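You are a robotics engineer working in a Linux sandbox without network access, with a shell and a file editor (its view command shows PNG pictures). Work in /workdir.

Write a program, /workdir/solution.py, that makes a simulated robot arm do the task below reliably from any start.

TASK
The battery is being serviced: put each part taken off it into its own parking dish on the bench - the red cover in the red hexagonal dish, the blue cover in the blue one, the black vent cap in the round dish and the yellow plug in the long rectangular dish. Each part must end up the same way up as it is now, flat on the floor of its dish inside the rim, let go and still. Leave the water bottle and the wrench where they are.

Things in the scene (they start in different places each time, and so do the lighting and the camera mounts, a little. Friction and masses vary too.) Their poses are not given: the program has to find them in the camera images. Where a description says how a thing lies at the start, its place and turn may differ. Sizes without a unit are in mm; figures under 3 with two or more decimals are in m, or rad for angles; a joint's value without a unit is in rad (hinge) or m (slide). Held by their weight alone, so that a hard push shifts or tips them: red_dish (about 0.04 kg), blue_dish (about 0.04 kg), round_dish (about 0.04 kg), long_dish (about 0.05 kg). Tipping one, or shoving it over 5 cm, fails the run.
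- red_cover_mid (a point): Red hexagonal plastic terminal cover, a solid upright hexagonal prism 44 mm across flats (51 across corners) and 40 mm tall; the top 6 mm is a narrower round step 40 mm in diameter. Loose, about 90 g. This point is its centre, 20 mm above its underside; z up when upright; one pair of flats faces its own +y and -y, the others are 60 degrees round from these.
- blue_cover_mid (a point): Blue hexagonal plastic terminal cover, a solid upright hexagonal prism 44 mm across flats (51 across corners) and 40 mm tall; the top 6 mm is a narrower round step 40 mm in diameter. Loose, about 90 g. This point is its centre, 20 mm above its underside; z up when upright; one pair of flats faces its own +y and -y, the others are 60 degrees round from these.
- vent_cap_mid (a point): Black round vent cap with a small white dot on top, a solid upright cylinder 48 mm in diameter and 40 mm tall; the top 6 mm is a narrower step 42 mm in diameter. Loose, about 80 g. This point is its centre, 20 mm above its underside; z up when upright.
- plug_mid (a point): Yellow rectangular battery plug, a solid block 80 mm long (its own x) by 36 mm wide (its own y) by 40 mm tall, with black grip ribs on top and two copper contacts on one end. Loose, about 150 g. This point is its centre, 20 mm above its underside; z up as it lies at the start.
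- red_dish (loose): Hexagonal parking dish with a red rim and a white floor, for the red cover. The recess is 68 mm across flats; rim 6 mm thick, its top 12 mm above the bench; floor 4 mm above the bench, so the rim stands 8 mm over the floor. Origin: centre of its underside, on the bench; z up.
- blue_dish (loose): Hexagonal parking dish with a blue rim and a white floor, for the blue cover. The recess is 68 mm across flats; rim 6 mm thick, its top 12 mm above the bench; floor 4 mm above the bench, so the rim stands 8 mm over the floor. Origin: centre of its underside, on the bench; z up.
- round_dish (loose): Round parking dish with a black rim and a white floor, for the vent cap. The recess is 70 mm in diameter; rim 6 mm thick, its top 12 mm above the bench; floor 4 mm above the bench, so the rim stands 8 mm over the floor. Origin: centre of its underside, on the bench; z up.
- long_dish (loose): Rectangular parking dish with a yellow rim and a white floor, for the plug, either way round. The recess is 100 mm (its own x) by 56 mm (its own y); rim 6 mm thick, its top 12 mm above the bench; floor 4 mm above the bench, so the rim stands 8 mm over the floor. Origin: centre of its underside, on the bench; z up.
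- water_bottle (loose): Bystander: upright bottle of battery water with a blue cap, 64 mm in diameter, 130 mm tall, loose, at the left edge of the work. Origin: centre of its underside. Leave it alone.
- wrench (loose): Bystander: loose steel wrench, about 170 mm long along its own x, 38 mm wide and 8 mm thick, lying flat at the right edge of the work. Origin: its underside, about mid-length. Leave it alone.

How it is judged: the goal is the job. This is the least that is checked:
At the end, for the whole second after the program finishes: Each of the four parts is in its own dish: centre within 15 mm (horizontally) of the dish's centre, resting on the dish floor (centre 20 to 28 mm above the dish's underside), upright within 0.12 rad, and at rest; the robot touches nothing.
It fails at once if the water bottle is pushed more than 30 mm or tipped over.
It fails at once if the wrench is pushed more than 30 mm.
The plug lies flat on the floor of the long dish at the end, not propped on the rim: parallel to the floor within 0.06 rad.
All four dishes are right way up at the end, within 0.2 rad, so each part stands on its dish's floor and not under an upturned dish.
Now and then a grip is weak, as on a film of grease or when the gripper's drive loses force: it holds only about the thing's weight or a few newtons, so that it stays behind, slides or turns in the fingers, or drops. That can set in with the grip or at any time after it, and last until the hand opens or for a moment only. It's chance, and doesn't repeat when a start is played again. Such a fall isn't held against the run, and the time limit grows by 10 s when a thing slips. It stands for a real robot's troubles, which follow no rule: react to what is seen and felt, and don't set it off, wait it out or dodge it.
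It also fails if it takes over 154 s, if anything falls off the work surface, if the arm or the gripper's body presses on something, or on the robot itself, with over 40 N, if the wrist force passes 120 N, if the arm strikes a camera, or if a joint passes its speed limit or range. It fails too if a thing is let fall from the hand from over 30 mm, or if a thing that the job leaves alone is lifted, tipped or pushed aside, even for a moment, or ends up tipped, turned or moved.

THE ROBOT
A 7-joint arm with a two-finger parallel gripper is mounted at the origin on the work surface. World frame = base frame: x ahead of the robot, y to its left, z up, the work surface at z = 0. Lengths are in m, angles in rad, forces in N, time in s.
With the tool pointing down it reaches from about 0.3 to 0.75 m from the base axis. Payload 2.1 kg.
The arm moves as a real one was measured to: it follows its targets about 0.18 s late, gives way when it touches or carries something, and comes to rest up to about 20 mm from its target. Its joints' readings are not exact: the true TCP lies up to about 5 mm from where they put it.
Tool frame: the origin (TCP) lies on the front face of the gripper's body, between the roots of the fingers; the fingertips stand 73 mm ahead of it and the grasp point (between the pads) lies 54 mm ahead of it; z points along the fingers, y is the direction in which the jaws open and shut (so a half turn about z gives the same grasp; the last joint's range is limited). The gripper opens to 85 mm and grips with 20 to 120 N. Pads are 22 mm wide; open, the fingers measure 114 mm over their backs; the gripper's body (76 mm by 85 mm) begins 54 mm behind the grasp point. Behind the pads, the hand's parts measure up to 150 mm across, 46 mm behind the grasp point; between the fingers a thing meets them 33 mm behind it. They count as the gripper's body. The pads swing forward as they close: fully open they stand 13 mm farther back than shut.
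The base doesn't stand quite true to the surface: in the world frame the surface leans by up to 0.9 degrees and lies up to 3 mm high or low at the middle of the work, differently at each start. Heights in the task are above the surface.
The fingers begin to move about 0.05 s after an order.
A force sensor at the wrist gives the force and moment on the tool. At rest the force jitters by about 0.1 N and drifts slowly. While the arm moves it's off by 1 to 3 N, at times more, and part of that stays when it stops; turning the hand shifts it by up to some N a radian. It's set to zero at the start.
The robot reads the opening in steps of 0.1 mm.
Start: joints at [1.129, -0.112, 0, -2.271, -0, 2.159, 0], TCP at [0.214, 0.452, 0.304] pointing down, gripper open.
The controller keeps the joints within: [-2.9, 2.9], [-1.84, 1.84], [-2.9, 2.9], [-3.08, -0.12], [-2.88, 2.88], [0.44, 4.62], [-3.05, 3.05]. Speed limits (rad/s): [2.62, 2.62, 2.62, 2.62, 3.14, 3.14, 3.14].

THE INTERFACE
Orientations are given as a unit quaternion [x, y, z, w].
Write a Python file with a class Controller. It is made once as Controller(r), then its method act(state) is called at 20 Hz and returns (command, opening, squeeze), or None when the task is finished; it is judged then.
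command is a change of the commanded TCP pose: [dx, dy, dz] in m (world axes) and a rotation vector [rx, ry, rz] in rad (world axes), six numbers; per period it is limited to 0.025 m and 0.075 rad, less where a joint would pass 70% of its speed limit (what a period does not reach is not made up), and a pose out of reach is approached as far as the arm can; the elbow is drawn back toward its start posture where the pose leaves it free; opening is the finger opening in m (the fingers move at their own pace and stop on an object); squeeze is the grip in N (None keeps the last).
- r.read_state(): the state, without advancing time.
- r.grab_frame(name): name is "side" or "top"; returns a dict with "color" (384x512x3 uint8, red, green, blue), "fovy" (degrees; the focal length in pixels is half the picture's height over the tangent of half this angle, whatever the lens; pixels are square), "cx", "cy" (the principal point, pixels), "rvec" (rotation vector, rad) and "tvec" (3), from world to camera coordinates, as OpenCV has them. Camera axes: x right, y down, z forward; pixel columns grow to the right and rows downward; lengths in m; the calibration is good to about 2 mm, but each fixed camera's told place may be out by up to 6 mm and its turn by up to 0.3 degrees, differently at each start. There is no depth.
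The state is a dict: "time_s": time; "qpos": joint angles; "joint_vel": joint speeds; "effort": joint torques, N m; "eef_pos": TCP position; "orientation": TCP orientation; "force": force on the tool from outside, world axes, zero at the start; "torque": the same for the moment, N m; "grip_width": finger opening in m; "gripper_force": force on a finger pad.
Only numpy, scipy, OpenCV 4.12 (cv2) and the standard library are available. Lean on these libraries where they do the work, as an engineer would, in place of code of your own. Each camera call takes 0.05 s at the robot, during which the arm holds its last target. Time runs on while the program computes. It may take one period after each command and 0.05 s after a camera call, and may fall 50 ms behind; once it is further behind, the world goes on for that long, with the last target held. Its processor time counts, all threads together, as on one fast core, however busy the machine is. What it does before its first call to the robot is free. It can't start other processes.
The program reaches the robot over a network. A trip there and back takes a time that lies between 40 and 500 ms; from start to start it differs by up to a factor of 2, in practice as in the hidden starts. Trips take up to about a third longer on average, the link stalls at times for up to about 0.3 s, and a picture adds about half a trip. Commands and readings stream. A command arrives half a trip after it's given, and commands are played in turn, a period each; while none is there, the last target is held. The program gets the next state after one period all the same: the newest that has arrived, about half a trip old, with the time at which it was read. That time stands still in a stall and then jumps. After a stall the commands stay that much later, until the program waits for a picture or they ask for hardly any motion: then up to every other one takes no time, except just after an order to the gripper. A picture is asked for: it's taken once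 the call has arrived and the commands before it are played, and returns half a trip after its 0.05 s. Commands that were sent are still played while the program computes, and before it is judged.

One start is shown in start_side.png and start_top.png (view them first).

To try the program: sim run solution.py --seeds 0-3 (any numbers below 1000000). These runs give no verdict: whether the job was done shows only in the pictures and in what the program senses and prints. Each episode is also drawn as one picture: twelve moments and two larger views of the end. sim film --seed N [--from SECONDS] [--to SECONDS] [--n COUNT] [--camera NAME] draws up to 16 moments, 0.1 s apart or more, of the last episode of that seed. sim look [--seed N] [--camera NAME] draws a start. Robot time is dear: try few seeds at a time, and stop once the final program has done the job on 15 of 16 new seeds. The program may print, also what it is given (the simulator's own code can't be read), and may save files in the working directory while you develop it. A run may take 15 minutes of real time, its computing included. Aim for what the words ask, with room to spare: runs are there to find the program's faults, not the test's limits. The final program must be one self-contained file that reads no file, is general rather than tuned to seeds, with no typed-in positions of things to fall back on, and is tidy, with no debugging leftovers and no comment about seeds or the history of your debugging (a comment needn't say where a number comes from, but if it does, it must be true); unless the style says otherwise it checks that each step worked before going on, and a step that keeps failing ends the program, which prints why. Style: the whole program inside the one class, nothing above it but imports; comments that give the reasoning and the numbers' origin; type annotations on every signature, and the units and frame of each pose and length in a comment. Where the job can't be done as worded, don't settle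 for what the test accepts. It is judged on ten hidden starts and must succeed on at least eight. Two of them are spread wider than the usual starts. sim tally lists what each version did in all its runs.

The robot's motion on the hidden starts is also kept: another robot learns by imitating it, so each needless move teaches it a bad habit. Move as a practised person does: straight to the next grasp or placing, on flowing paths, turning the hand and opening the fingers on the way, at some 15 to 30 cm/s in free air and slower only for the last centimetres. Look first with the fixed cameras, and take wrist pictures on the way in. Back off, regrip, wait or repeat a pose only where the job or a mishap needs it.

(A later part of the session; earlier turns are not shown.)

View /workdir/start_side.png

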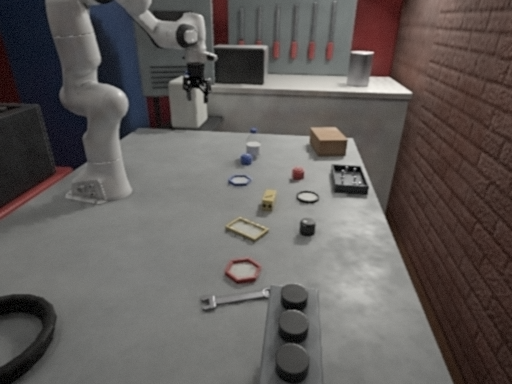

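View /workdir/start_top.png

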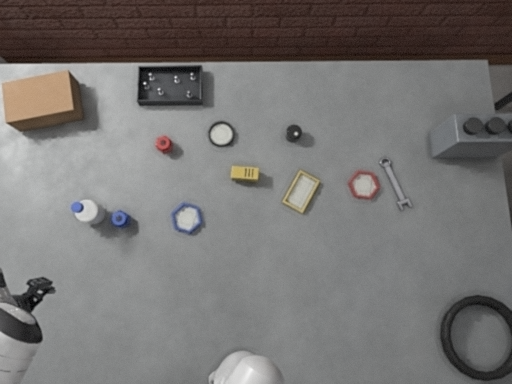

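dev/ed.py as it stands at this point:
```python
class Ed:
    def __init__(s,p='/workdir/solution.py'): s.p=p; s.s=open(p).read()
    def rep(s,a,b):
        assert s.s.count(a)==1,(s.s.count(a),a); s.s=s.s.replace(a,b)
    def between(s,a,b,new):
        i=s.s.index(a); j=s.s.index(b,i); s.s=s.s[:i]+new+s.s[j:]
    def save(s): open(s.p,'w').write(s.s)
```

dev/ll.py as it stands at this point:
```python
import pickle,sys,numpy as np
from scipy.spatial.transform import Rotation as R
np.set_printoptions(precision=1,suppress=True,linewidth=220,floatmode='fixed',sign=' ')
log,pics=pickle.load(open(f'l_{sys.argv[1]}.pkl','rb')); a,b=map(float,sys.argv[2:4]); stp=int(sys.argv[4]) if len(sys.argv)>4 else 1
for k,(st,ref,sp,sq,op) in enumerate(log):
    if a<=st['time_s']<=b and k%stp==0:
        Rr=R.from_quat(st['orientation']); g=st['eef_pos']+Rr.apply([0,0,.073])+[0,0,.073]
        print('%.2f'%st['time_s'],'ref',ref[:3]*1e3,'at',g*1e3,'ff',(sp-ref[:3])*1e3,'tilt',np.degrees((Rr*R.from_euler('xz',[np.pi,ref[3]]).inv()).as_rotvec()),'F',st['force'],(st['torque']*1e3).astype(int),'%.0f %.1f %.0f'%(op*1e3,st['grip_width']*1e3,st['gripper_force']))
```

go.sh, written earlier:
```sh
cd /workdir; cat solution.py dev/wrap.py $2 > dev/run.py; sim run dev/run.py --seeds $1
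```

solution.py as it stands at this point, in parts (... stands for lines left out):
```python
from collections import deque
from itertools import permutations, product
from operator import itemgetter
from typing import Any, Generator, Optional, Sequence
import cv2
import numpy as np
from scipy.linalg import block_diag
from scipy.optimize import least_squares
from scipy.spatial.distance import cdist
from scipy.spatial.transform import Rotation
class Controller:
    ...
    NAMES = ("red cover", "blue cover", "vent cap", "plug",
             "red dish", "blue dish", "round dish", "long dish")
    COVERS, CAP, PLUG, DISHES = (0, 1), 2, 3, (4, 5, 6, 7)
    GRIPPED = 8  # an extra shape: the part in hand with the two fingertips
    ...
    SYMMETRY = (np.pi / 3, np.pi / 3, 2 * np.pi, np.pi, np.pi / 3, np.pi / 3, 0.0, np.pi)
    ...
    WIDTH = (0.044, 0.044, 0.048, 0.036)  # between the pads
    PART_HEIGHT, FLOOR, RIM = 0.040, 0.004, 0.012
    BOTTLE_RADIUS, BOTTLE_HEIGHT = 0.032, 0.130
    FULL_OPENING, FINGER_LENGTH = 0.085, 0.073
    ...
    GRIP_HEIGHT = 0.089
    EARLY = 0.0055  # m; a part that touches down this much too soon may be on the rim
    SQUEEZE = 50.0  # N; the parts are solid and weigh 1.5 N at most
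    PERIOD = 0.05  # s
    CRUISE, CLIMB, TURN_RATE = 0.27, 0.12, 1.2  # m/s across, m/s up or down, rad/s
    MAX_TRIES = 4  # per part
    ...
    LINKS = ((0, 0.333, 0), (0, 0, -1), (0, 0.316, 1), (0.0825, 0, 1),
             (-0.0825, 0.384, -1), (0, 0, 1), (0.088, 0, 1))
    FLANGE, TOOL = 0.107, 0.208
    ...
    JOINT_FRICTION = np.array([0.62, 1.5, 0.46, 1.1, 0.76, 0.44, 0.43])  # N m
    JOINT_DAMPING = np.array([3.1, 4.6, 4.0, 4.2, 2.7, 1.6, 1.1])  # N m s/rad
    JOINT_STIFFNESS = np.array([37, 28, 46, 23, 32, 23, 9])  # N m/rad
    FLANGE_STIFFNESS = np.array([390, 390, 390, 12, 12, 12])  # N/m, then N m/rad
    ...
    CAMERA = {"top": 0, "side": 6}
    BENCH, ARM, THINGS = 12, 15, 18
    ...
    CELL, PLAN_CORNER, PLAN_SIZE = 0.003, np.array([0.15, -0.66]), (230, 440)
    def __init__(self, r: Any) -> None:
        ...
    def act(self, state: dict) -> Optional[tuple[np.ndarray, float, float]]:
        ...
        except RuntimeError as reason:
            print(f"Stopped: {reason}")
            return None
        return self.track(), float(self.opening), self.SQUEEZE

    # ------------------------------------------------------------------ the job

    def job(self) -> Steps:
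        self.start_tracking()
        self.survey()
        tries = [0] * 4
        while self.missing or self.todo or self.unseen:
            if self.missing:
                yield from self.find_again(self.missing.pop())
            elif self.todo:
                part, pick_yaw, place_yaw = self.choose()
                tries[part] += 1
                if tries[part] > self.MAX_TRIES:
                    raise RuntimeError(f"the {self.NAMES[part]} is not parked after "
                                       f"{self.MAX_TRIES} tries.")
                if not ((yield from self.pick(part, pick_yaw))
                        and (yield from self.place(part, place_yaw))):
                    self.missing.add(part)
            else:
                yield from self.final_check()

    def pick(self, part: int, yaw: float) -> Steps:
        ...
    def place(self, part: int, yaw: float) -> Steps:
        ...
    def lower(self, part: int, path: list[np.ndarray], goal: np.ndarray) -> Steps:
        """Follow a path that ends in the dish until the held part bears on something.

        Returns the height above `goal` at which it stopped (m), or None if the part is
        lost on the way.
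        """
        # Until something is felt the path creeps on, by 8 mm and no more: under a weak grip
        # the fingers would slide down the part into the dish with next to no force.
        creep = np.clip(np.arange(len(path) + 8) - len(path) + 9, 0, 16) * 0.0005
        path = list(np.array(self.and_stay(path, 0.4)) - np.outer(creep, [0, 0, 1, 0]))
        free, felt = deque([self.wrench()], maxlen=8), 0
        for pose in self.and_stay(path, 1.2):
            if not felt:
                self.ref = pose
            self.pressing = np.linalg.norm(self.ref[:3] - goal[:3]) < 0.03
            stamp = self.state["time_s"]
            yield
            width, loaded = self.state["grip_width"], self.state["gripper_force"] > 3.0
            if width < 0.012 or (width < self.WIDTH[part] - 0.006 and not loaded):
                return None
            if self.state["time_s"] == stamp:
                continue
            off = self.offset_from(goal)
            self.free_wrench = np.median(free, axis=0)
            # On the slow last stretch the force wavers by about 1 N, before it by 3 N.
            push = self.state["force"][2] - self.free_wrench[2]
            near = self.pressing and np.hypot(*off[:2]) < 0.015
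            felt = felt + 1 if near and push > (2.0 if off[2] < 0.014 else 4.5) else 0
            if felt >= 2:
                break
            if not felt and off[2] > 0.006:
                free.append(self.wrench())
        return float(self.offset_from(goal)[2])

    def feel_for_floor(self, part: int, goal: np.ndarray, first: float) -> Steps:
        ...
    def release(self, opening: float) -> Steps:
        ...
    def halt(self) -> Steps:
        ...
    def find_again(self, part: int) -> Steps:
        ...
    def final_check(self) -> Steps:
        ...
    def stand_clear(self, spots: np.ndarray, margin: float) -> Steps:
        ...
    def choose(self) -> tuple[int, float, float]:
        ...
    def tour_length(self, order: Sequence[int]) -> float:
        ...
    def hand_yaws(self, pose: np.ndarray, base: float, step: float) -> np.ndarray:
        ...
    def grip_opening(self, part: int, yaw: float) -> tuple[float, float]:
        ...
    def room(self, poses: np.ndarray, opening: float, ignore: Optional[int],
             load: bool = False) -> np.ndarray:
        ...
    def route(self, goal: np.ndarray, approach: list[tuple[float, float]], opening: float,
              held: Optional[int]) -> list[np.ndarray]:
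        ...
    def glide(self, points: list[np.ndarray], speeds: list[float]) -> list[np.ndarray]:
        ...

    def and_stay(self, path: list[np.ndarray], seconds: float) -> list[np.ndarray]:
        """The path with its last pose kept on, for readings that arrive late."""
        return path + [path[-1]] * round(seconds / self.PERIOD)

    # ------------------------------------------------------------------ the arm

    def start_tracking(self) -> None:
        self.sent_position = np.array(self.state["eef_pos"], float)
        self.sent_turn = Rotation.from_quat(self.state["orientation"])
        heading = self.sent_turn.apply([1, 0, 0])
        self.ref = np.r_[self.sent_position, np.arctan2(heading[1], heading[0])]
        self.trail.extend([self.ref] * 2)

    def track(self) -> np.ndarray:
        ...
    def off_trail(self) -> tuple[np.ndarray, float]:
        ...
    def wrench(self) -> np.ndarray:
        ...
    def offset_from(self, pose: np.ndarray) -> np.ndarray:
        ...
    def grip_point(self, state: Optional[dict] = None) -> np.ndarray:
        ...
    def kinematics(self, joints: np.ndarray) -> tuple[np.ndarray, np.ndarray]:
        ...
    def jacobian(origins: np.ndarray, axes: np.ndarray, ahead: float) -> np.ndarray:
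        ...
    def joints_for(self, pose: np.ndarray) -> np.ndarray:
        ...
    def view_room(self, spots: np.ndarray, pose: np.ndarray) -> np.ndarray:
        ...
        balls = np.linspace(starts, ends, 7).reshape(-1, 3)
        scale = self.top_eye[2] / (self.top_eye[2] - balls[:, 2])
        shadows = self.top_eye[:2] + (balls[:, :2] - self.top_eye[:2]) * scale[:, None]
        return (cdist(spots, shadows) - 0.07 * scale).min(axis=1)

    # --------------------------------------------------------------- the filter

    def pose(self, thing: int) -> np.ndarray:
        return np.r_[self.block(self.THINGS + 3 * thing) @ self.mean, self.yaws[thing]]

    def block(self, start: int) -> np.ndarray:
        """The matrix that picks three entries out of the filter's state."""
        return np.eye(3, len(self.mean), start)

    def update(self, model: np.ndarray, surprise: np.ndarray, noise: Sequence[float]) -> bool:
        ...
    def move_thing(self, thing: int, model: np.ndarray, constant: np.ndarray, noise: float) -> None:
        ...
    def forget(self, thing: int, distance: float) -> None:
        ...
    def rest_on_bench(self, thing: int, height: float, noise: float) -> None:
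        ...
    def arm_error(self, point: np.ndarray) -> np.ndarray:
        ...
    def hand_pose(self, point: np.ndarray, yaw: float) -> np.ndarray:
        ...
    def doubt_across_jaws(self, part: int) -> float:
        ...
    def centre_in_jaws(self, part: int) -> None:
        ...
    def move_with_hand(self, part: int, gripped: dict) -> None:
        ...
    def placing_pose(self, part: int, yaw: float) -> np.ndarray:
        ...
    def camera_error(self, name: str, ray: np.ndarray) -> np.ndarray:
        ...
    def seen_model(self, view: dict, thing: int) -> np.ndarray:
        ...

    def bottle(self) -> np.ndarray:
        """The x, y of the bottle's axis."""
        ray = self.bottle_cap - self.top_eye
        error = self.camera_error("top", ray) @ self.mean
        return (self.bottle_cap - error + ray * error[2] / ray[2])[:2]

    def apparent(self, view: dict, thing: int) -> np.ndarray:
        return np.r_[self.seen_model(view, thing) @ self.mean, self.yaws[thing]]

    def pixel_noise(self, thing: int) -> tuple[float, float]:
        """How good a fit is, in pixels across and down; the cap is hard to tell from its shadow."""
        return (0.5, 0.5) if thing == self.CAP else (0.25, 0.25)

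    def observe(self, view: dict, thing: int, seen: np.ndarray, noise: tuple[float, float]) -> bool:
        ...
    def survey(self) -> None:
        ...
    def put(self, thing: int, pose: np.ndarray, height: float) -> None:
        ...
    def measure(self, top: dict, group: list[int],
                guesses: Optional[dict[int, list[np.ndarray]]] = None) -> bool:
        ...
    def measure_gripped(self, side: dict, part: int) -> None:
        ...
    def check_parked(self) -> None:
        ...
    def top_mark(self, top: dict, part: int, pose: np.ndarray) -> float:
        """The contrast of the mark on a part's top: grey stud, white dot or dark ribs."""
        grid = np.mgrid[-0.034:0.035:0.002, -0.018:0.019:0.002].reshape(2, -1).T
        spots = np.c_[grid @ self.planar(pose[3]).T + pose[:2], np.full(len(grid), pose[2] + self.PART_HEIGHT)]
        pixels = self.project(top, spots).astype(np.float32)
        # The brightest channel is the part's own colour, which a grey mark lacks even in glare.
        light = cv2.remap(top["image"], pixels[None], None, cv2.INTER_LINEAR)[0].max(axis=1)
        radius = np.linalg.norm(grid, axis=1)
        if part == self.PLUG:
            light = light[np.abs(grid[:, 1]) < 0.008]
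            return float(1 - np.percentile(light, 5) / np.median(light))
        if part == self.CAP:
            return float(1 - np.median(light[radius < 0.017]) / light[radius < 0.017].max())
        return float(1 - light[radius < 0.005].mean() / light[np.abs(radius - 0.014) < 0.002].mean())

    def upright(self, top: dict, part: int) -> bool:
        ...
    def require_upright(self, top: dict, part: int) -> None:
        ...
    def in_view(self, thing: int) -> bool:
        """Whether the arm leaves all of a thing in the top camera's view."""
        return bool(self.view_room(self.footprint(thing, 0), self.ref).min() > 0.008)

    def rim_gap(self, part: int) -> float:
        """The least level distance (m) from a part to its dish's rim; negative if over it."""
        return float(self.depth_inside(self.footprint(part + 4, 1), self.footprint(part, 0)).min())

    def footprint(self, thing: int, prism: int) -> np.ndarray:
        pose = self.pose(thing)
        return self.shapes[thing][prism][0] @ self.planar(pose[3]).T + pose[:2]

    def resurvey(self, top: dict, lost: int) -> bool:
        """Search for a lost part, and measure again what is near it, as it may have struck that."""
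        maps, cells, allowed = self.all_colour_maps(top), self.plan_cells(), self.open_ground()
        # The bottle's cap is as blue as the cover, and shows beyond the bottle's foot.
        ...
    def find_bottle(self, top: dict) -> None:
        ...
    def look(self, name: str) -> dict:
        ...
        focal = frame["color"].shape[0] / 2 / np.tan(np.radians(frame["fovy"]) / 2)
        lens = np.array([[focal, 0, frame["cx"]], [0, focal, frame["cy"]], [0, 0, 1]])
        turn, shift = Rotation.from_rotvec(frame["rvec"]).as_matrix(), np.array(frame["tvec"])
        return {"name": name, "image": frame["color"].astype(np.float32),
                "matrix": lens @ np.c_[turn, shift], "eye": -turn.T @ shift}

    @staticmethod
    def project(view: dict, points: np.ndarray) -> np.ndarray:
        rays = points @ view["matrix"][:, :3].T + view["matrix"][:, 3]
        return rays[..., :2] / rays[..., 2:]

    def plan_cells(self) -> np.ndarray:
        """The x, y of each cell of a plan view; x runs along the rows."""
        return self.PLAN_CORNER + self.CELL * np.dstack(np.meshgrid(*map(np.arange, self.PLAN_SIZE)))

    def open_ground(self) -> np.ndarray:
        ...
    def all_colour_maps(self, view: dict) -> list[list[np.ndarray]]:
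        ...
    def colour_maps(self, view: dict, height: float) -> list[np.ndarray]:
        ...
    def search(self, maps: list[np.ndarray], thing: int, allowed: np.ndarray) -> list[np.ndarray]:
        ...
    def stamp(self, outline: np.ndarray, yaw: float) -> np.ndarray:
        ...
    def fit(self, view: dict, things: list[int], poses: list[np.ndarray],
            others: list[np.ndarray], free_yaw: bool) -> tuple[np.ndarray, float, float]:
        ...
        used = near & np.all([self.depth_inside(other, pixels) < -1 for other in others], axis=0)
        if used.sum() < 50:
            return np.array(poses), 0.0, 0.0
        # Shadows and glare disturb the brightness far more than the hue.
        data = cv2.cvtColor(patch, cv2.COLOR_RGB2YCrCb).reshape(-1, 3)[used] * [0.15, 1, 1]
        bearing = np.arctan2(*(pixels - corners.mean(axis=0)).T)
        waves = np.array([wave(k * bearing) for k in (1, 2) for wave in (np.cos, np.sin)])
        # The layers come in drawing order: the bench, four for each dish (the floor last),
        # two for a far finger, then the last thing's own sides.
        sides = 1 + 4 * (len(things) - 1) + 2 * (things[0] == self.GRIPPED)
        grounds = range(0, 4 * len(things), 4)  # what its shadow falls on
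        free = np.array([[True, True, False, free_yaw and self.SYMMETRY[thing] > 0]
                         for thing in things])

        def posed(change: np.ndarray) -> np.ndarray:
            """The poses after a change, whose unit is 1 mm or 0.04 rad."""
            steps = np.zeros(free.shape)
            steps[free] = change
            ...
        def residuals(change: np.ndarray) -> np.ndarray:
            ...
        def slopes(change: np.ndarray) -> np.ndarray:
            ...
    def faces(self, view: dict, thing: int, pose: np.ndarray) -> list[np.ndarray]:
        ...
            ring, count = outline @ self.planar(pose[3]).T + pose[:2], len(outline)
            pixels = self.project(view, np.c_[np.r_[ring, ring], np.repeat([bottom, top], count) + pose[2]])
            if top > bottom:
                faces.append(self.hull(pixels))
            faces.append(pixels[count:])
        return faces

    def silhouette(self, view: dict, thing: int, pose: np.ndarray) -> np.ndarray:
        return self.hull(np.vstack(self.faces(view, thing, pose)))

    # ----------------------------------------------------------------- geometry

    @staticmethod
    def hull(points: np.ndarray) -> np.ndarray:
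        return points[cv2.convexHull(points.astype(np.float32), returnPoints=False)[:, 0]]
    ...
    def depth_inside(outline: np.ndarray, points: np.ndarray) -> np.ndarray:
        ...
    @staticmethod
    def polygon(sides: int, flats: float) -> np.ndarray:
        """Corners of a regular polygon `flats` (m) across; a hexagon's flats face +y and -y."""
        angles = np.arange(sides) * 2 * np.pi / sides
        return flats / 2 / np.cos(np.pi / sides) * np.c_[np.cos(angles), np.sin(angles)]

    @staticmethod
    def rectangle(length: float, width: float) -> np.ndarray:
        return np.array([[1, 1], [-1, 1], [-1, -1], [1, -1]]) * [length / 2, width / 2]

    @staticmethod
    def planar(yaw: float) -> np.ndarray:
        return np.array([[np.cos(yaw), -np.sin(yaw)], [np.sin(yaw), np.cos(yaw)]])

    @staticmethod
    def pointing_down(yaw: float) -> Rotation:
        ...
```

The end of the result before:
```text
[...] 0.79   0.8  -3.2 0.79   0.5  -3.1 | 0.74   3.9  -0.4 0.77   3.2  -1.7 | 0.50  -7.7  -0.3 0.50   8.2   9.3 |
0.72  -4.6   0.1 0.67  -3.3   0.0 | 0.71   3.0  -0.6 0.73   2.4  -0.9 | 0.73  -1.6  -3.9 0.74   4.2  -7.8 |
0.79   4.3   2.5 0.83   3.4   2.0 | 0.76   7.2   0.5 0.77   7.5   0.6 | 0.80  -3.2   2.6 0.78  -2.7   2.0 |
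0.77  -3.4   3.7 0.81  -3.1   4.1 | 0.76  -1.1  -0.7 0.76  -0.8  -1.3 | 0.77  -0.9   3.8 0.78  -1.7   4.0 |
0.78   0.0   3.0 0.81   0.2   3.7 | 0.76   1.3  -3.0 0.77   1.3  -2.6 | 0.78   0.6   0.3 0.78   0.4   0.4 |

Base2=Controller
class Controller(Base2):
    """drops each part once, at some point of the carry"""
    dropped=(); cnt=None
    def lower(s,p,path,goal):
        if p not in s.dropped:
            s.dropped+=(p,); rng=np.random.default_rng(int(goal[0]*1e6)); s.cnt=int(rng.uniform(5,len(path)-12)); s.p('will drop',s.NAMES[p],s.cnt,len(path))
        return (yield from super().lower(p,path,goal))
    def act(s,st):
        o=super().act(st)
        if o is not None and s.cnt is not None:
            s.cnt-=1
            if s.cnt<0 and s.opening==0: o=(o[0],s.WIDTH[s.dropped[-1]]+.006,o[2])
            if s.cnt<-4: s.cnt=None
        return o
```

```bash
cd /workdir/dev; cat > cv.py <<'E'
import sys,pickle,cv2,glob,os,numpy as np
src=open('/workdir/solution.py').read()
def var(*reps):
    s=src
    for a,b in reps:
        assert a in s,a; s=s.replace(a,b)
    g={}; exec(s,g); return g['Controller']
I=int(sys.argv[1])
from v_before_floor import Controller as O
V=[O,var(),var(("sides = 1 + 4 * (len(things) - 1) +","sides = 1 +"))]
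cols=[]
for f in sorted(glob.glob('l_*.pkl'),key=os.path.getmtime)[-9:]:
    log,pics=pickle.load(open(f,'rb')); t,top,mean,yaws=pics[-1][:4]
    top=dict(top,image=top['image'].astype(np.float32)); col=[]; o=[]
    for C in V:
        c=C(None); c.mean,c.yaws=mean,yaws
        ps=[c.apparent(top,I+4),c.apparent(top,I)]
        P,q,_=c.fit(top,[I+4,I],ps,[],True); o.append('%.2f %s'%(q,np.round((P[1]-P[0])[:2]*1e3,1)))
        u=c.project(top,ps[0][:3]+[0,0,.02]); x0,y0=(u-26).astype(int); im=top['image'][y0:y0+52,x0:x0+52].astype(np.uint8)
        im=cv2.resize(im,None,fx=4,fy=4,interpolation=cv2.INTER_CUBIC)
        F=c.faces(top,I,P[1])
        for g in F[:2]:
            for q in ((g-[x0,y0]+.5)*4-.5).round().astype(int): cv2.circle(im,tuple(map(int,q)),1,(255,0,0),-1)
        col.append(im)
    else: cols.append(np.vstack(col)); print(f,o)
cv2.imwrite('m.png',np.hstack(cols[-9:])[...,::-1])
E
OMP_NUM_THREADS=1 python3 cv.py 2;OMP_NUM_THREADS=1 python3 cv.py 3
```

View /workdir/dev/m.png

```text
l_e5ae52.pkl ['0.40 [2.5 1.2]', '0.47 [-0.3 -0.3]', '0.49 [0.8 0.5]']
l_dca818.pkl ['0.53 [ 1.8 -0.6]', '0.58 [0.  0.1]', '0.59 [ 0.1 -0.5]']
l_83a89b.pkl ['0.63 [-2.5 -5.5]', '0.68 [-1.8 -2. ]', '0.68 [-2.1 -2.3]']
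l_adaa32.pkl ['0.52 [ 0.2 -1.4]', '0.65 [1.4 2. ]', '0.64 [2.8 2.5]']
l_9d27b1.pkl ['0.66 [3.4 2.4]', '0.69 [2.6 2.1]', '0.70 [1.7 1.4]']
l_d98e53.pkl ['0.63 [1.5 0. ]', '0.64 [1.4 1.1]', '0.64 [1.1 0.6]']
l_8d6e31.pkl ['0.69 [ 4.6 -1.6]', '0.75 [4.8 0.3]', '0.75 [3.9 0.1]']
l_02011f.pkl ['0.64 [ 2.2 -6.2]', '0.73 [-0.4 -1.5]', '0.72 [-0.2 -2.1]']
l_9579d6.pkl ['0.70 [2.5 7.3]', '0.75 [3.2 6.1]', '0.75 [2.6 6. ]']
l_e5ae52.pkl ['0.78 [-0.2  3.4]', '0.78 [-1.5  2.7]', '0.78 [0.1 3.7]']
l_dca818.pkl ['0.76 [1.7 2.3]', '0.76 [2.6 2. ]', '0.77 [1.8 2.6]']
l_83a89b.pkl ['0.78 [ 0.2 -1.8]', '0.76 [ 0.4 -2.2]', '0.78 [ 0.7 -1.4]']
l_adaa32.pkl ['0.73 [2.6 2.4]', '0.71 [3.8 2.3]', '0.73 [1.9 3. ]']
l_9d27b1.pkl ['0.50 [-7.7 -0.3]', '0.50 [8.2 9.3]', '0.49 [-4.9 -0.2]']
l_d98e53.pkl ['0.73 [-1.6 -3.9]', '0.74 [ 4.2 -7.8]', '0.73 [-0.5 -5.7]']
l_8d6e31.pkl ['0.80 [-3.2  2.6]', '0.78 [-2.7  2. ]', '0.81 [-3.3  2.8]']
l_02011f.pkl ['0.77 [-0.9  3.8]', '0.78 [-1.7  4. ]', '0.79 [-1.2  3.9]']
l_9579d6.pkl ['0.78 [0.6 0.3]', '0.78 [0.4 0.4]', '0.78 [0.7 0.3]']
```

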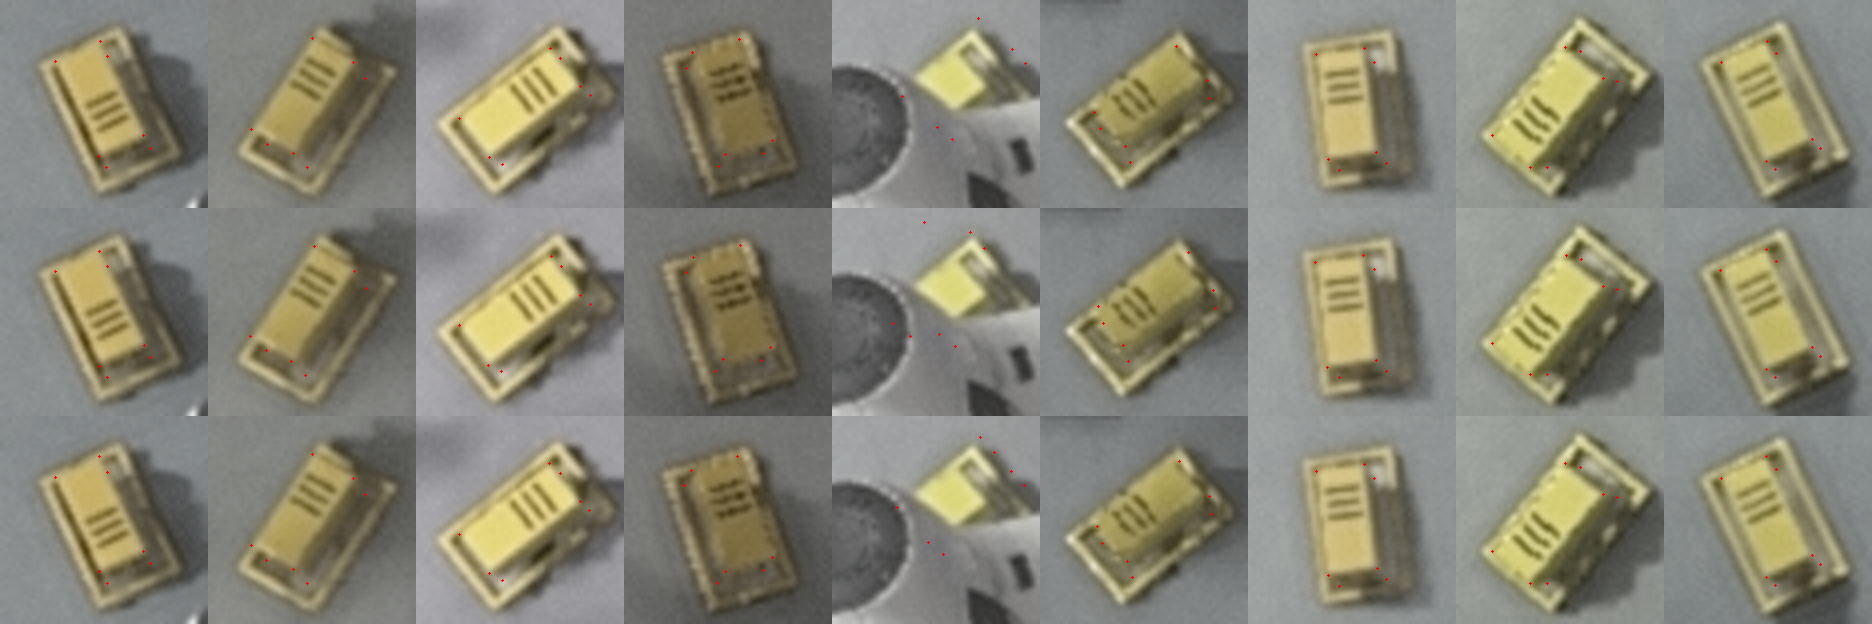

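```bash
cd /workdir/dev; cat > e25.py <<'E'
from ed import Ed
e=Ed()
e.between("        # The layers come in drawing order","        free = np.array([[True",'''        # The layers come in drawing order: the bench, four for each dish (its floor last).
        sides = 3 if things[0] == self.GRIPPED else 1  # the first thing's own sides
        grounds = range(0, 4 * len(things), 4)  # what the last thing's shadow falls on
''')
e.save()
E
python3 e25.py; sh go.sh 8 dev/drop.py
```

```text
seed 8: ran (60.96 s, 1.72 s of it while the program computed)
  peaks (forces smoothed over 0.04 s; joint_speed as a share of its limit): {'wrist_N': 11.23, 'joint_speed': 0.45}
  printed:
    5.7 grip plug w 35.2 f 52 track [ 0.4  1.4 -3.2]
    5.7     side q 0.78 share 0.68 yaw 133 moved [-3.3 -2.7 -0.1]
    5.7 will drop plug 40 60
    8.5   touch 10.9 track [4.2 0.9] w 34.8 f 54
    The plug touched 11 mm early.
    10.8   touch 11.1 track [-0.8 -0.1] w 34.8 f 53
    12.8   touch 11.1 track [0.9 0.9] w 34.8 f 53
    16.5 grip blue cover w 43.7 f 50 track [ 1.8  0.6 -0.3]
    16.5 will drop blue cover 8 61
    17.8   touch None track [147.  216.3] w 24.2 f 0
    The blue cover slipped out of the fingers.
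    19.3     lost 1 True [576.6 126.5  -1.4 199.5] mark 0.35
    22.2     seen [7, 3] True q 0.79 expected [1. 1.] off [2.8 3. ] yaw 0 gap 5.7 mark 0.25
    The plug is not well inside its dish.
    22.8 grip vent cap w 46.3 f 52 track [ 1.1  1.  -0.8]
    22.8 will drop vent cap 6 61
    23.7   touch None track [-204.3 -182. ] w 39.5 f 0
    The vent cap slipped out of the fingers.
    25.6     lost 2 True [ 466.7 -292.9    1.  2353.4] mark 0.71
    29.1 grip plug w 35.2 f 51 track [-0.1 -0.1 -0.2]
    29.2   touch -2.8 track [2.6 3.1] w 35.2 f 52
    32.5 grip blue cover w 43.8 f 50 track [ 1.5 -0.   1.3]
    35.6   touch -2.0 track [ 0.7 -0.1] w 43.8 f 50
    38.6     seen [7, 3] True q 0.79 expected [2.6 3.3] off [2.5 4.9] yaw 0 gap 4.8 mark 0.24
    39.1 grip vent cap w 46.2 f 51 track [0.6 0.9 0.8]
    42.4   touch -0.4 track [ 1.  -0.2] w 46.2 f 52
    46.2 grip red cover w 43.6 f 50 track [-1.9  1.1  0.1]
    46.2     side q 0.82 share 0.62 yaw 71 moved [ 2.6 -0.9 -0.3]
    46.2 will drop red cover 9 80
    47.3   touch None track [ 106.  -497.7] w 33.0 f 0
    The red cover slipped out of the fingers.
    48.9     lost 0 True [ 558.  -205.2   -0.1  159.2] mark 0.41
    52.4 grip red cover w 43.6 f 50 track [1.7 0.1 1.6]
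    56.6   touch -0.7 track [ 1.5 -0.7] w 43.6 f 50
    58.8     seen [4, 0] True q 0.81 expected [ 1.5 -0.8] off [-5.1 -0.6] yaw 0 gap 7.0 mark 0.37
    58.8     seen [5, 1] True q 0.74 expected [ 2.9 -0.4] off [ 2.3 -1.6] yaw 2 gap 8.8 mark 0.38
    58.8     seen [6, 2] True q 0.78 expected [1.4 1.1] off [1.7 0.9] yaw 143 gap 8.7 mark 0.71
    Done: all four parts were seen in their dishes.
    log d98e53
seed 8 drawn, picture: /workdir/pics/film_31_8.png
1 run
```

```bash
cd /workdir/dev; cat > e26.py <<'E'
from ed import Ed
e=Ed()
e.rep('''        for pose in self.and_stay(path, 1.2):
            if not felt:
                self.ref = pose
            self.pressing = np.linalg.norm(self.ref[:3] - goal[:3]) < 0.03
''','''        summit = np.argmax([pose[2] for pose in path])  # a path may start in the dish, too
        for step, pose in enumerate(self.and_stay(path, 1.2)):
            if not felt:
                self.ref = pose
            self.pressing = step >= summit and np.linalg.norm(self.ref[:3] - goal[:3]) < 0.03
''')
e.save()
E
python3 e26.py; cat > rim.py <<'E'

Base2=Controller
class Controller(Base2):
    """aims each part's first placing off centre so that it lands on the rim"""
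    done=()
    def placing_pose(s,p,yaw):
        g=super().placing_pose(p,yaw)
        if p not in s.done:
            s.done+=(p,); a=np.random.default_rng(int(g[0]*1e6)).uniform(0,6.28); d=.015*np.array([np.cos(a),np.sin(a)]); g[:2]+=d; s.p('aim off',d*1e3)
        return g
E
sh go.sh 14-15 dev/rim.py
```

```text
seed 14: ran (61.16 s, 1.43 s of it while the program computed)
  peaks (forces smoothed over 0.04 s; joint_speed as a share of its limit): {'wrist_N': 9.79, 'joint_speed': 0.45}
  printed:
    5.1 grip vent cap w 47.1 f 22 track [-3.   0.1 -1.5]
    5.1     side q 0.76 share 0.64 yaw 80 moved [-0.6  0.2  0.1]
    5.1 aim off [11.3 -9.8]
    8.7   touch 8.3 track [1.9 2.5] w 47.1 f 24
    The vent cap touched 8 mm early.
    11.1   touch 4.2 track [-1.1  0.9] w 47.3 f 23
    14.6 grip red cover w 43.7 f 50 track [ 0.9  0.2 -0. ]
    14.6 aim off [-14.9   2. ]
    17.5   touch 7.1 track [-0.5  0.6] w 43.7 f 51
    The red cover touched 7 mm early.
    20.3   touch -0.7 track [0.3 0.6] w 43.7 f 50
    24.2 grip blue cover w 42.9 f 53 track [1.3 0.5 0.9]
    24.2 aim off [-9.1 11.9]
    28.0   touch 5.8 track [3.6 0.3] w 42.9 f 53
    The blue cover touched 6 mm early.
    30.8   touch -1.9 track [0.4 0.8] w 42.9 f 53
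    34.1     seen [4, 0] True q 0.83 expected [-6.4  1.5] off [-7.1  2.3] yaw 0 gap 5.2 mark 0.42
    34.1     seen [6, 2] True q 0.76 expected [ 16.4 -13.7] off [13.9 -7. ] yaw -66 gap -4.9 mark 0.72
    The vent cap is not well inside its dish.
    35.2 grip plug w 35.2 f 52 track [ 0.7  0.9 -0.8]
    35.2 aim off [ -7.7 -12.9]
    38.3   touch 2.1 track [ 2.9 -0.6] w 35.3 f 44
    41.9     seen [5, 1] True q 0.85 expected [-2. 10.] off [-4.4 10. ] yaw -9 gap -0.5 mark 0.40
    The blue cover is not well inside its dish.
    41.9     seen [7, 3] True q 0.77 expected [ -6.2 -13.5] off [ -7.1 -13. ] yaw -1 gap -4.3 mark 0.28
    The plug is not well inside its dish.
    42.5 grip vent cap w 48.8 f 50 track [0.8 0.7 1.3]
    45.0   touch -7.2 track [-0.3  1.3] w 46.7 f 59
    48.6     seen [6, 2] True q 0.71 expected [-0.3  1.5] off [-1.8 -0.6] yaw -49 gap 8.9 mark 0.72
    49.3 grip plug w 35.3 f 50 track [ 1.3  0.1 -0.1]
    51.3   touch -2.2 track [ 0.4 -0.5] w 35.3 f 50
    54.7     seen [7, 3] True q 0.76 expected [ 0.4 -0.6] off [ 0.7 -1.6] yaw -1 gap 7.9 mark 0.28
    55.4 grip blue cover w 45.2 f 52 track [1.8 0.  0.2]
    57.3   touch -0.3 track [0.7 0.1] w 45.2 f 51
    59.4     seen [5, 1] True q 0.81 expected [0.7 0.1] off [0.6 2.5] yaw 2 gap 9.1 mark 0.40
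    Done: all four parts were seen in their dishes.
    log e1170e
seed 15: ran (46.51 s, 1.14 s of it while the program computed)
  peaks (forces smoothed over 0.04 s; joint_speed as a share of its limit): {'wrist_N': 8.82, 'joint_speed': 0.29}
  printed:
    5.6 grip blue cover w 43.4 f 28 track [-0.7  2.  -1.5]
    5.6     side q 0.83 share 0.68 yaw 62 moved [-2.1  1.  -0.1]
    5.6 aim off [12.5 -8.3]
    9.1   touch 5.3 track [1.9 1.6] w 43.4 f 28
    12.6     seen [5, 1] True q 0.82 expected [14.3 -5.4] off [ 9.6 -2.8] yaw -4 gap 2.3 mark 0.35
    13.4 grip red cover w 42.9 f 53 track [ 2.3 -0.4 -0.5]
    13.4 aim off [ 9.3 11.8]
    15.4   touch 8.6 track [ 0.8 -1. ] w 42.9 f 54
    The red cover touched 9 mm early.
    18.0   touch 1.1 track [ 0.8 -0.1] w 42.9 f 54
    21.5     seen [4, 0] True q 0.86 expected [ 2.3 12.7] off [3.6 9.2] yaw -4 gap 1.2 mark 0.39
    22.1 grip vent cap w 46.0 f 51 track [0.9 0.5 1.4]
    22.1 aim off [12.9  7.6]
    24.2   touch 5.6 track [1.4 0. ] w 46.0 f 51
    The vent cap touched 6 mm early.
    26.6   touch 5.6 track [-0.1  0.4] w 46.0 f 52
    28.6   touch 5.3 track [-0.3 -0. ] w 46.0 f 52
    32.0     seen [6, 2] True q 0.73 expected [12.7  7.6] off [5.9 6.3] yaw -67 gap 1.9 mark 0.64
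    The vent cap is not well inside its dish.
    33.5 grip plug w 35.1 f 52 track [-2.  -0.4 -0.8]
    33.5     side q 0.76 share 0.74 yaw 110 moved [ 1.4  0.4 -0. ]
    33.5 aim off [-13.   -7.4]
    36.2   touch 3.6 track [ 0.4 -1.7] w 35.1 f 52
    39.9 grip vent cap w 46.2 f 51 track [1.  0.7 1. ]
    41.9   touch 0.2 track [0.7 0.9] w 46.2 f 52
    44.4     seen [6, 2] True q 0.72 expected [0.7 0.9] off [ 2.  -0.5] yaw -45 gap 8.6 mark 0.66
    44.4     seen [7, 3] True q 0.77 expected [-11.9  -9.6] off [-5.1 -7.7] yaw 1 gap 1.6 mark 0.31
    Done: all four parts were seen in their dishes.
    log 268930
seed 14 drawn, picture: /workdir/pics/film_33_14.png
seed 15 drawn, picture: /workdir/pics/film_33_15.png
2 run
```

View /workdir/pics/film_33_15.png

```bash
cd /workdir; grep -n "seated" solution.py; python3 dev/ll.py 268930 23.5 29 4 2>&1 | head -40; cd dev;  python3 ll.py 268930 23.5 29 4 2>&1 | head -40
```

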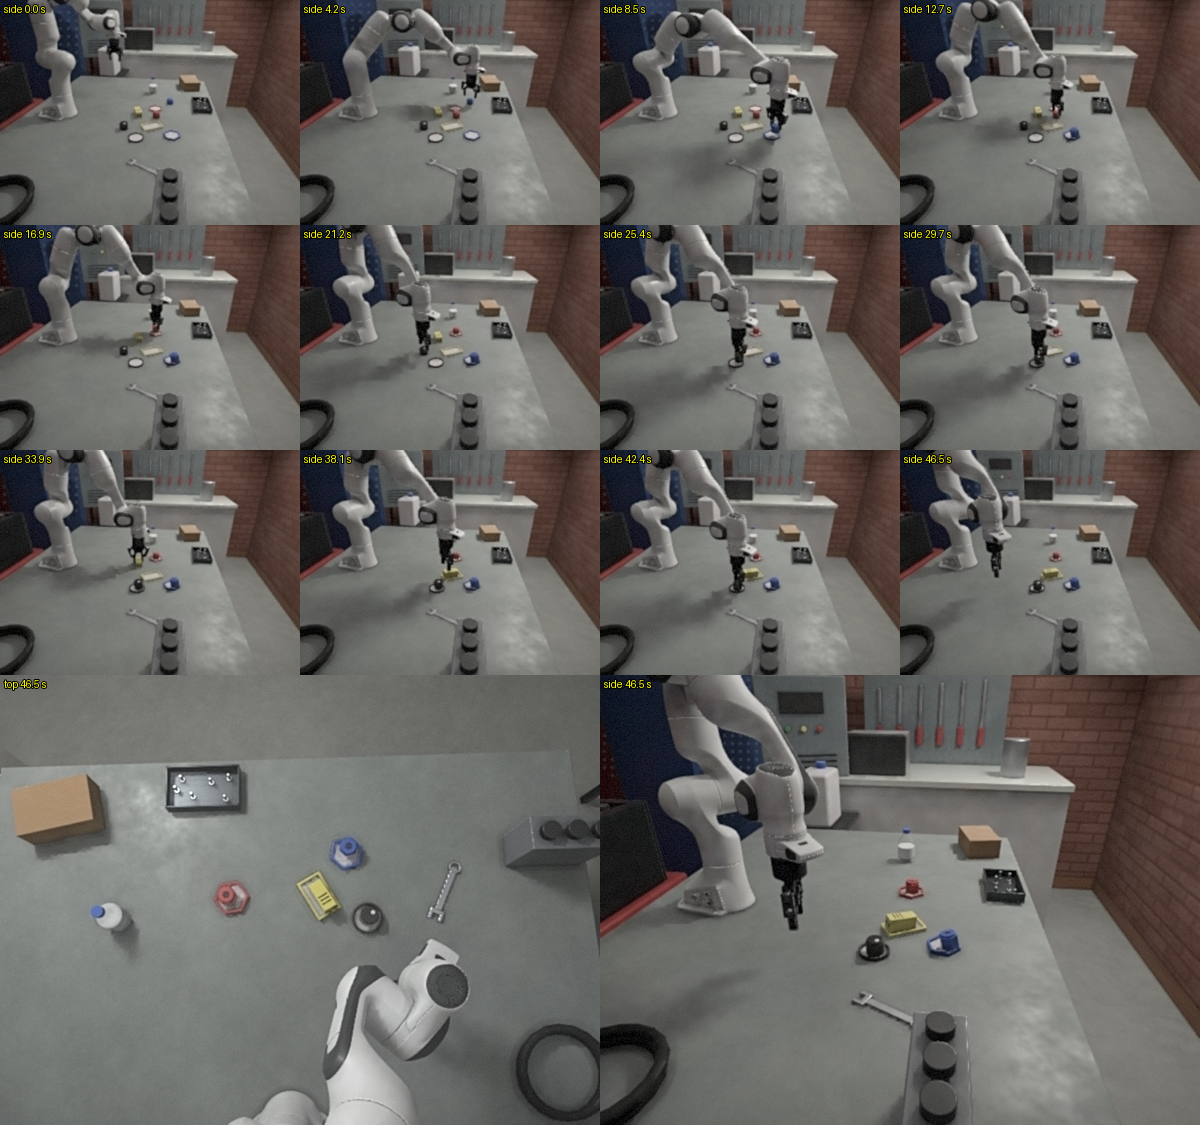

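```text
109:        self.seated = [False] * 4  # whether each part was felt to reach its dish's floor
181:        self.seated[part] = False
228:        self.seated[part] = abs(height) < self.EARLY
229:        if not self.seated[part]:
812:        if last == self.CAP or (last in self.COVERS and not self.seated[last]):
827:                self.seated[thing % 4] = False
868:            # than it is, so more room is asked of one that was not felt to be seated.
869:            if self.rim_gap(part) < (0.0 if self.seated[part] else 0.0065):
921:        self.seated[lost] = False
Traceback (most recent call last):
  File "/workdir/dev/ll.py", line 4, in <module>
    log,pics=pickle.load(open(f'l_{sys.argv[1]}.pkl','rb')); a,b=map(float,sys.argv[2:4]); stp=int(sys.argv[4]) if len(sys.argv)>4 else 1
                         ~~~~^^^^^^^^^^^^^^^^^^^^^^^^^^^^^
FileNotFoundError: [Errno 2] No such file or directory: 'l_268930.pkl'
23.59 ref [ 500.9 -207.0  106.9] at [ 490.2 -201.2  125.0] ff [10.0 -4.2 -5.0] tilt [-0.3  0.1  0.0] F [ 1.1 -1.5  0.7] [-17 -61  -4] 0 46.0 51
23.80 ref [ 500.9 -207.0  100.4] at [ 500.2 -205.7  112.5] ff [ 7.7 -4.0 -5.3] tilt [-0.1  0.2 -0.0] F [ 0.1 -0.7  0.2] [  5 -41 -13] 0 46.0 51
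24.01 ref [ 500.9 -207.0   94.7] at [ 501.0 -205.6  102.7] ff [ 6.4 -3.8 -7.0] tilt [-0.1  0.2 -0.1] F [-0.1  0.4 -0.2] [45 27 -8] 0 46.0 51
24.22 ref [ 500.9 -207.0   92.2] at [ 502.3 -207.0   98.5] ff [-2.5 -0.3  5.1] tilt [-0.1 -0.0 -0.1] F [ 0.3 -0.2  2.5] [105  65  -2] 0 46.0 51
24.43 ref [ 500.9 -207.0   92.2] at [ 503.1 -207.5   98.3] ff [-3.9 -0.1  6.0] tilt [-0.0 -0.3 -0.2] F [-1.3  0.6  5.1] [143 275  -3] 0 46.0 52
24.62 ref [ 500.9 -207.0   92.6] at [ 503.4 -207.6   98.3] ff [-4.7  0.2  8.1] tilt [-0.1 -0.3 -0.2] F [ 0.2 -0.8  3.0] [-42 -69 -12] 0 46.0 52
24.79 ref [ 501.0 -207.1   96.8] at [ 503.4 -207.6   98.3] ff [-6.1  0.7 11.9] tilt [-0.1 -0.3 -0.2] F [ 0.0 -0.5  3.2] [-57 -72 -23] 0 46.0 52
25.02 ref [ 502.0 -208.2  103.3] at [ 503.4 -207.6   98.4] ff [-0.0 -3.2  8.9] tilt [-0.1 -0.3 -0.2] F [ 0.9 -0.8  1.3] [ -10 -130   -2] 0 46.0 51
25.23 ref [ 504.6 -211.2  105.4] at [ 501.2 -206.6   99.2] ff [ 6.9 -5.7 -2.4] tilt [-0.0 -0.1 -0.0] F [ 0.6  0.1 -0.6] [ 41  61 -17] 0 46.0 51
25.40 ref [ 506.1 -212.9  105.5] at [ 500.3 -206.5  102.5] ff [ 6.9 -4.4 -2.0] tilt [ 0.1  0.1  0.1] F [-0.1 -0.4  0.1] [42 41 -5] 0 46.0 51
25.62 ref [ 506.2 -213.1  105.4] at [ 503.8 -209.6  104.6] ff [-2.0 -1.1  3.6] tilt [ 0.2  0.0 -0.2] F [-0.1 -0.5 -0.1] [ 4  2 -5] 0 46.0 51
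25.82 ref [ 506.2 -213.1  104.5] at [ 505.9 -211.6  103.0] ff [ 4.7 -5.0 -2.8] tilt [ 0.2 -0.0 -0.3] F [-0.1 -0.0 -0.5] [40 64 -9] 0 46.0 51
25.96 ref [ 506.2 -213.1  101.0] at [ 505.7 -211.9  102.9] ff [ 6.6 -5.2 -5.2] tilt [ 0.1  0.1 -0.1] F [ 0.2 -0.1 -0.3] [ 15 -20  -9] 0 46.0 51
26.23 ref [ 506.2 -213.1   96.3] at [ 505.3 -212.2  102.5] ff [ 7.5 -4.3 -4.5] tilt [-0.0  0.2  0.2] F [-0.1 -0.3 -0.2] [21  4 -9] 0 46.0 51
26.43 ref [ 506.2 -213.1   92.8] at [ 504.9 -212.1   98.4] ff [ 7.0 -4.2  4.4] tilt [ 0.1  0.2  0.2] F [-3.4  0.3 13.1] [141 769  -6] 0 46.0 53
26.62 ref [ 506.2 -213.1   91.2] at [ 506.2 -212.8   98.4] ff [ 2.5 -2.8  3.0] tilt [ 0.1 -0.2  0.1] F [-0.6 -0.1  4.6] [127 247 -17] 0 46.0 52
26.82 ref [ 506.2 -213.1   94.1] at [ 506.7 -213.0   98.1] ff [-1.6 -1.0 11.4] tilt [ 0.1 -0.3  0.1] F [-2.4  0.6 10.9] [208 706 -22] 0 46.0 52
27.02 ref [ 505.7 -212.5  101.2] at [ 507.0 -213.3   98.4] ff [-7.0  1.9 10.4] tilt [ 0.0 -0.3  0.1] F [ 0.3  0.5  3.4] [267  34  -7] 0 46.0 52
27.22 ref [ 503.5 -210.0  105.1] at [ 506.8 -213.3   98.6] ff [-8.1  3.3  7.6] tilt [-0.0 -0.2  0.1] F [ 0.5 -0.5  0.5] [ 27  13 -21] 0 46.0 51
27.43 ref [ 501.3 -207.5  105.5] at [ 504.6 -212.4  101.1] ff [-2.8  0.1  4.7] tilt [ 0.0  0.1 -0.0] F [ 0.6 -0.3 -0.3] [ 15   7 -21] 0 46.0 51
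27.62 ref [ 500.9 -207.0  105.5] at [ 500.6 -209.4  104.3] ff [ 0.1 -0.9  5.0] tilt [ 0.1  0.1 -0.0] F [-0.2 -0.4 -0.9] [27 33 -4] 0 46.0 51
27.81 ref [ 500.9 -207.0  105.3] at [ 499.2 -206.7  105.3] ff [ 6.2 -3.9 -1.6] tilt [ 0.2  0.2  0.1] F [ 0.0 -0.1 -0.7] [46 53 -8] 0 46.0 51
28.02 ref [ 500.9 -207.0  103.1] at [ 499.3 -206.3  105.3] ff [ 7.6 -4.6 -4.8] tilt [ 0.2  0.2  0.1] F [ 0.2 -0.4  0.0] [ 34  14 -12] 0 46.0 51
28.23 ref [ 500.9 -207.0   98.6] at [ 499.1 -206.7  105.2] ff [ 8.6 -4.7 -5.2] tilt [ 0.1  0.2 -0.1] F [ 0.1 -0.2 -0.3] [ 30   6 -18] 0 46.0 51
28.41 ref [ 500.9 -207.0   93.9] at [ 499.2 -206.9  103.1] ff [ 8.7 -4.5 -6.6] tilt [ 0.0  0.2 -0.1] F [ 0.8 -0.5  0.2] [ 49   1 -14] 0 46.0 51
28.59 ref [ 500.9 -207.0   91.1] at [ 499.8 -206.8   98.1] ff [ 6.6 -3.7  3.6] tilt [-0.0  0.1 -0.0] F [-2.0 -0.3  7.4] [-24 478  -1] 0 46.0 52
28.82 ref [ 500.9 -207.0   91.1] at [ 502.0 -207.0   98.0] ff [-0.1 -1.7  4.1] tilt [ 0.0 -0.2 -0.0] F [-1.2 -0.2  5.2] [  92  333    0] 62 46.0 52
```

```bash
cd /workdir/dev; cat > e27.py <<'E'
from ed import Ed
e=Ed()
e.rep("        self.seated = [False] * 4  # whether each part was felt to reach its dish's floor",
      "        self.seated = [0.0] * 4  # 0 to 1: how surely each part was felt to reach its dish's floor")
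e.rep("        self.seated[part] = False\n","        self.seated[part] = 0.0\n")
e.rep('''        self.seated[part] = abs(height) < self.EARLY
        if not self.seated[part]:
''','''        # In trials the floor was met from 3 mm late to 2 mm early, the rim 2 to 9 mm early.
        self.seated[part] = float(np.interp(height, [-0.007, -0.004, 0.001, 0.004], [0, 1, 1, 0]))
        if abs(height) > self.EARLY:
''')
e.rep("self.seated[thing % 4] = False","self.seated[thing % 4] = 0.0")
e.rep("self.seated[lost] = False","self.seated[lost] = 0.0")
e.rep("(0.0 if self.seated[part] else 0.0065)","0.0065 * (1 - self.seated[part])")
e.rep("so more room is asked of one that was not felt to be seated.","so the less surely it was felt to be seated, the more room is asked.")
e.save()
E
python3 e27.py; sed -n 214,237p ../solution.py; awk 'length>110' ../solution.py | wc -l;  awk 'length>100' ../solution.py | wc -l
```

```text
        goal = self.placing_pose(part, yaw)
        path = self.route(goal, [(0.036, 0.06), (0.016, 0.03)], self.WIDTH[part], part)
        height = yield from self.lower(part, path, goal)
        # The rim stands 8 mm over the floor, but landing on it is rare, so the line between
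        # the two is drawn above the middle. A touch far higher than the rim is a part
        # that has slid down in the fingers.
        if height is not None and self.EARLY < height < 0.013:
            height = yield from self.feel_for_floor(part, goal, height)
        if height is None:
            print(f"The {self.NAMES[part]} slipped out of the fingers.")
            yield from self.halt()
            return False

        self.move_with_hand(part, gripped)
        # In trials the floor was met from 3 mm late to 2 mm early, the rim 2 to 9 mm early.
        self.seated[part] = float(np.interp(height, [-0.007, -0.004, 0.001, 0.004], [0, 1, 1, 0]))
        if abs(height) > self.EARLY:
            self.forget(part, 0.01)  # it has shifted in the fingers, and says nothing of the bench
        self.rest_on_bench(part, self.FLOOR, 0.001)
        # Opening only a little keeps the fingers off the neighbours. If they have slid down
        # into the dish it is less still, or they would wedge in the rim and lift it.
        yield from self.release(self.state["grip_width"] + (0.016 if height > -0.005 else 0.008))
        self.unseen.add(part)
        return True
1
22
```

```bash
cd /workdir/dev; cat > e28.py <<'E'
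from ed import Ed
e=Ed()
e.rep("        # In trials the floor was met from 3 mm late to 2 mm early, the rim 2 to 9 mm early.",
      "        # In trials the floor was mostly met 3 mm late to 2 mm early, the rim 2 to 9 mm early.")
e.rep('''        spots = np.c_[grid @ self.planar(pose[3]).T + pose[:2], np.full(len(grid), pose[2] + self.PART_HEIGHT)]
''','''        spots = np.c_[grid @ self.planar(pose[3]).T + pose[:2],
                      np.full(len(grid), pose[2] + self.PART_HEIGHT)]
''')
e.rep("    def pose(self, thing: int) -> np.ndarray:\n","    def pose(self, thing: int) -> np.ndarray:\n        \"\"\"The filter's estimate of a thing's pose.\"\"\"\n")
e.rep("    def apparent(self, view: dict, thing: int) -> np.ndarray:\n","    def apparent(self, view: dict, thing: int) -> np.ndarray:\n        \"\"\"The pose at which a thing should appear in a view, given that camera's errors.\"\"\"\n")
e.rep("    def footprint(self, thing: int, prism: int) -> np.ndarray:\n","    def footprint(self, thing: int, prism: int) -> np.ndarray:\n        \"\"\"The corners (x, y) of one of a thing's prisms; a dish's prism 1 is its recess.\"\"\"\n")
e.rep("    def project(view: dict, points: np.ndarray) -> np.ndarray:\n","    def project(view: dict, points: np.ndarray) -> np.ndarray:\n        \"\"\"World points (m) as pixels (column, row).\"\"\"\n")
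e.rep("    def silhouette(self, view: dict, thing: int, pose: np.ndarray) -> np.ndarray:\n","    def silhouette(self, view: dict, thing: int, pose: np.ndarray) -> np.ndarray:\n        \"\"\"The outline in the picture (pixels) of a whole thing.\"\"\"\n")
e.rep("    def rectangle(length: float, width: float) -> np.ndarray:\n","    def rectangle(length: float, width: float) -> np.ndarray:\n        \"\"\"Corners (m, own frame) of a rectangle whose length lies along x.\"\"\"\n")
e.rep("    def start_tracking(self) -> None:\n","    def start_tracking(self) -> None:\n        \"\"\"Start the reference and the sum of the commands at the hand's present pose.\"\"\"\n")
e.rep("    def job(self) -> Steps:\n","    def job(self) -> Steps:\n        \"\"\"Park the parts until each has been seen in its dish.\"\"\"\n")
e.rep("so the less surely it was felt to be seated, the more room is asked.","so the less surely it was seated, the more room is asked.")
e.save()
E
python3 e28.py; cd ..; python3 - <<'E'
import ast,re
s=open('solution.py').read(); t=ast.parse(s)
print([type(n).__name__ for n in t.body])
for n in ast.walk(t):
    if isinstance(n,ast.FunctionDef):
        if n.returns is None or any(a.annotation is None and a.arg!='self' for a in n.args.args): print('unannotated',n.name)
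        if len(re.findall(r'\b'+n.name+r'\b',s))<2: print('unused',n.name)
    if isinstance(n,(ast.Import,ast.ImportFrom)):
        for a in n.names:
            if len(re.findall(r'\b'+(a.asname or a.name)+r'\b',s))<2: print('unused',a.name)
for w in set(re.findall(r'\b[A-Z_]{3,}\b',s))|set(re.findall(r'self\.(\w+)',s)):
    if len(re.findall(r'\b'+w+r'\b',s))<2: print('once',w)
print(max(map(len,s.splitlines())), re.findall(r'(?i)seed|debug|open\(',s))
E
cp solution.py dev/final1.py; sim run solution.py --seeds 300-303
```

```text
['ImportFrom', 'ImportFrom', 'ImportFrom', 'ImportFrom', 'Import', 'Import', 'ImportFrom', 'ImportFrom', 'ImportFrom', 'ImportFrom', 'ClassDef']
unused __init__
unused act
once BORDER_REPLICATE
once WARP_INVERSE_MAP
once MORPH_TOPHAT
108 []
seed 300: ran (32.7 s, 1.06 s of it while the program computed)
  peaks (forces smoothed over 0.04 s; joint_speed as a share of its limit): {'wrist_N': 9.76, 'joint_speed': 0.4}
  printed:
    Done: all four parts were seen in their dishes.
seed 301: ran (34.84 s, 1.12 s of it while the program computed)
  peaks (forces smoothed over 0.04 s; joint_speed as a share of its limit): {'wrist_N': 11.71, 'joint_speed': 0.4}
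  printed:
    Done: all four parts were seen in their dishes.
seed 302: ran (35.85 s, 1.03 s of it while the program computed)
  peaks (forces smoothed over 0.04 s; joint_speed as a share of its limit): {'wrist_N': 10.46, 'joint_speed': 0.37}
  printed:
    Done: all four parts were seen in their dishes.
seed 303: ran (33.16 s, 0.97 s of it while the program computed)
  peaks (forces smoothed over 0.04 s; joint_speed as a share of its limit): {'wrist_N': 8.77, 'joint_speed': 0.49}
  printed:
    Done: all four parts were seen in their dishes.
seed 300 drawn, picture: /workdir/pics/film_37_300.png
seed 301 drawn, picture: /workdir/pics/film_37_301.png
seed 302 drawn, picture: /workdir/pics/film_37_302.png
seed 303 drawn, picture: /workdir/pics/film_37_303.png
4 run
```

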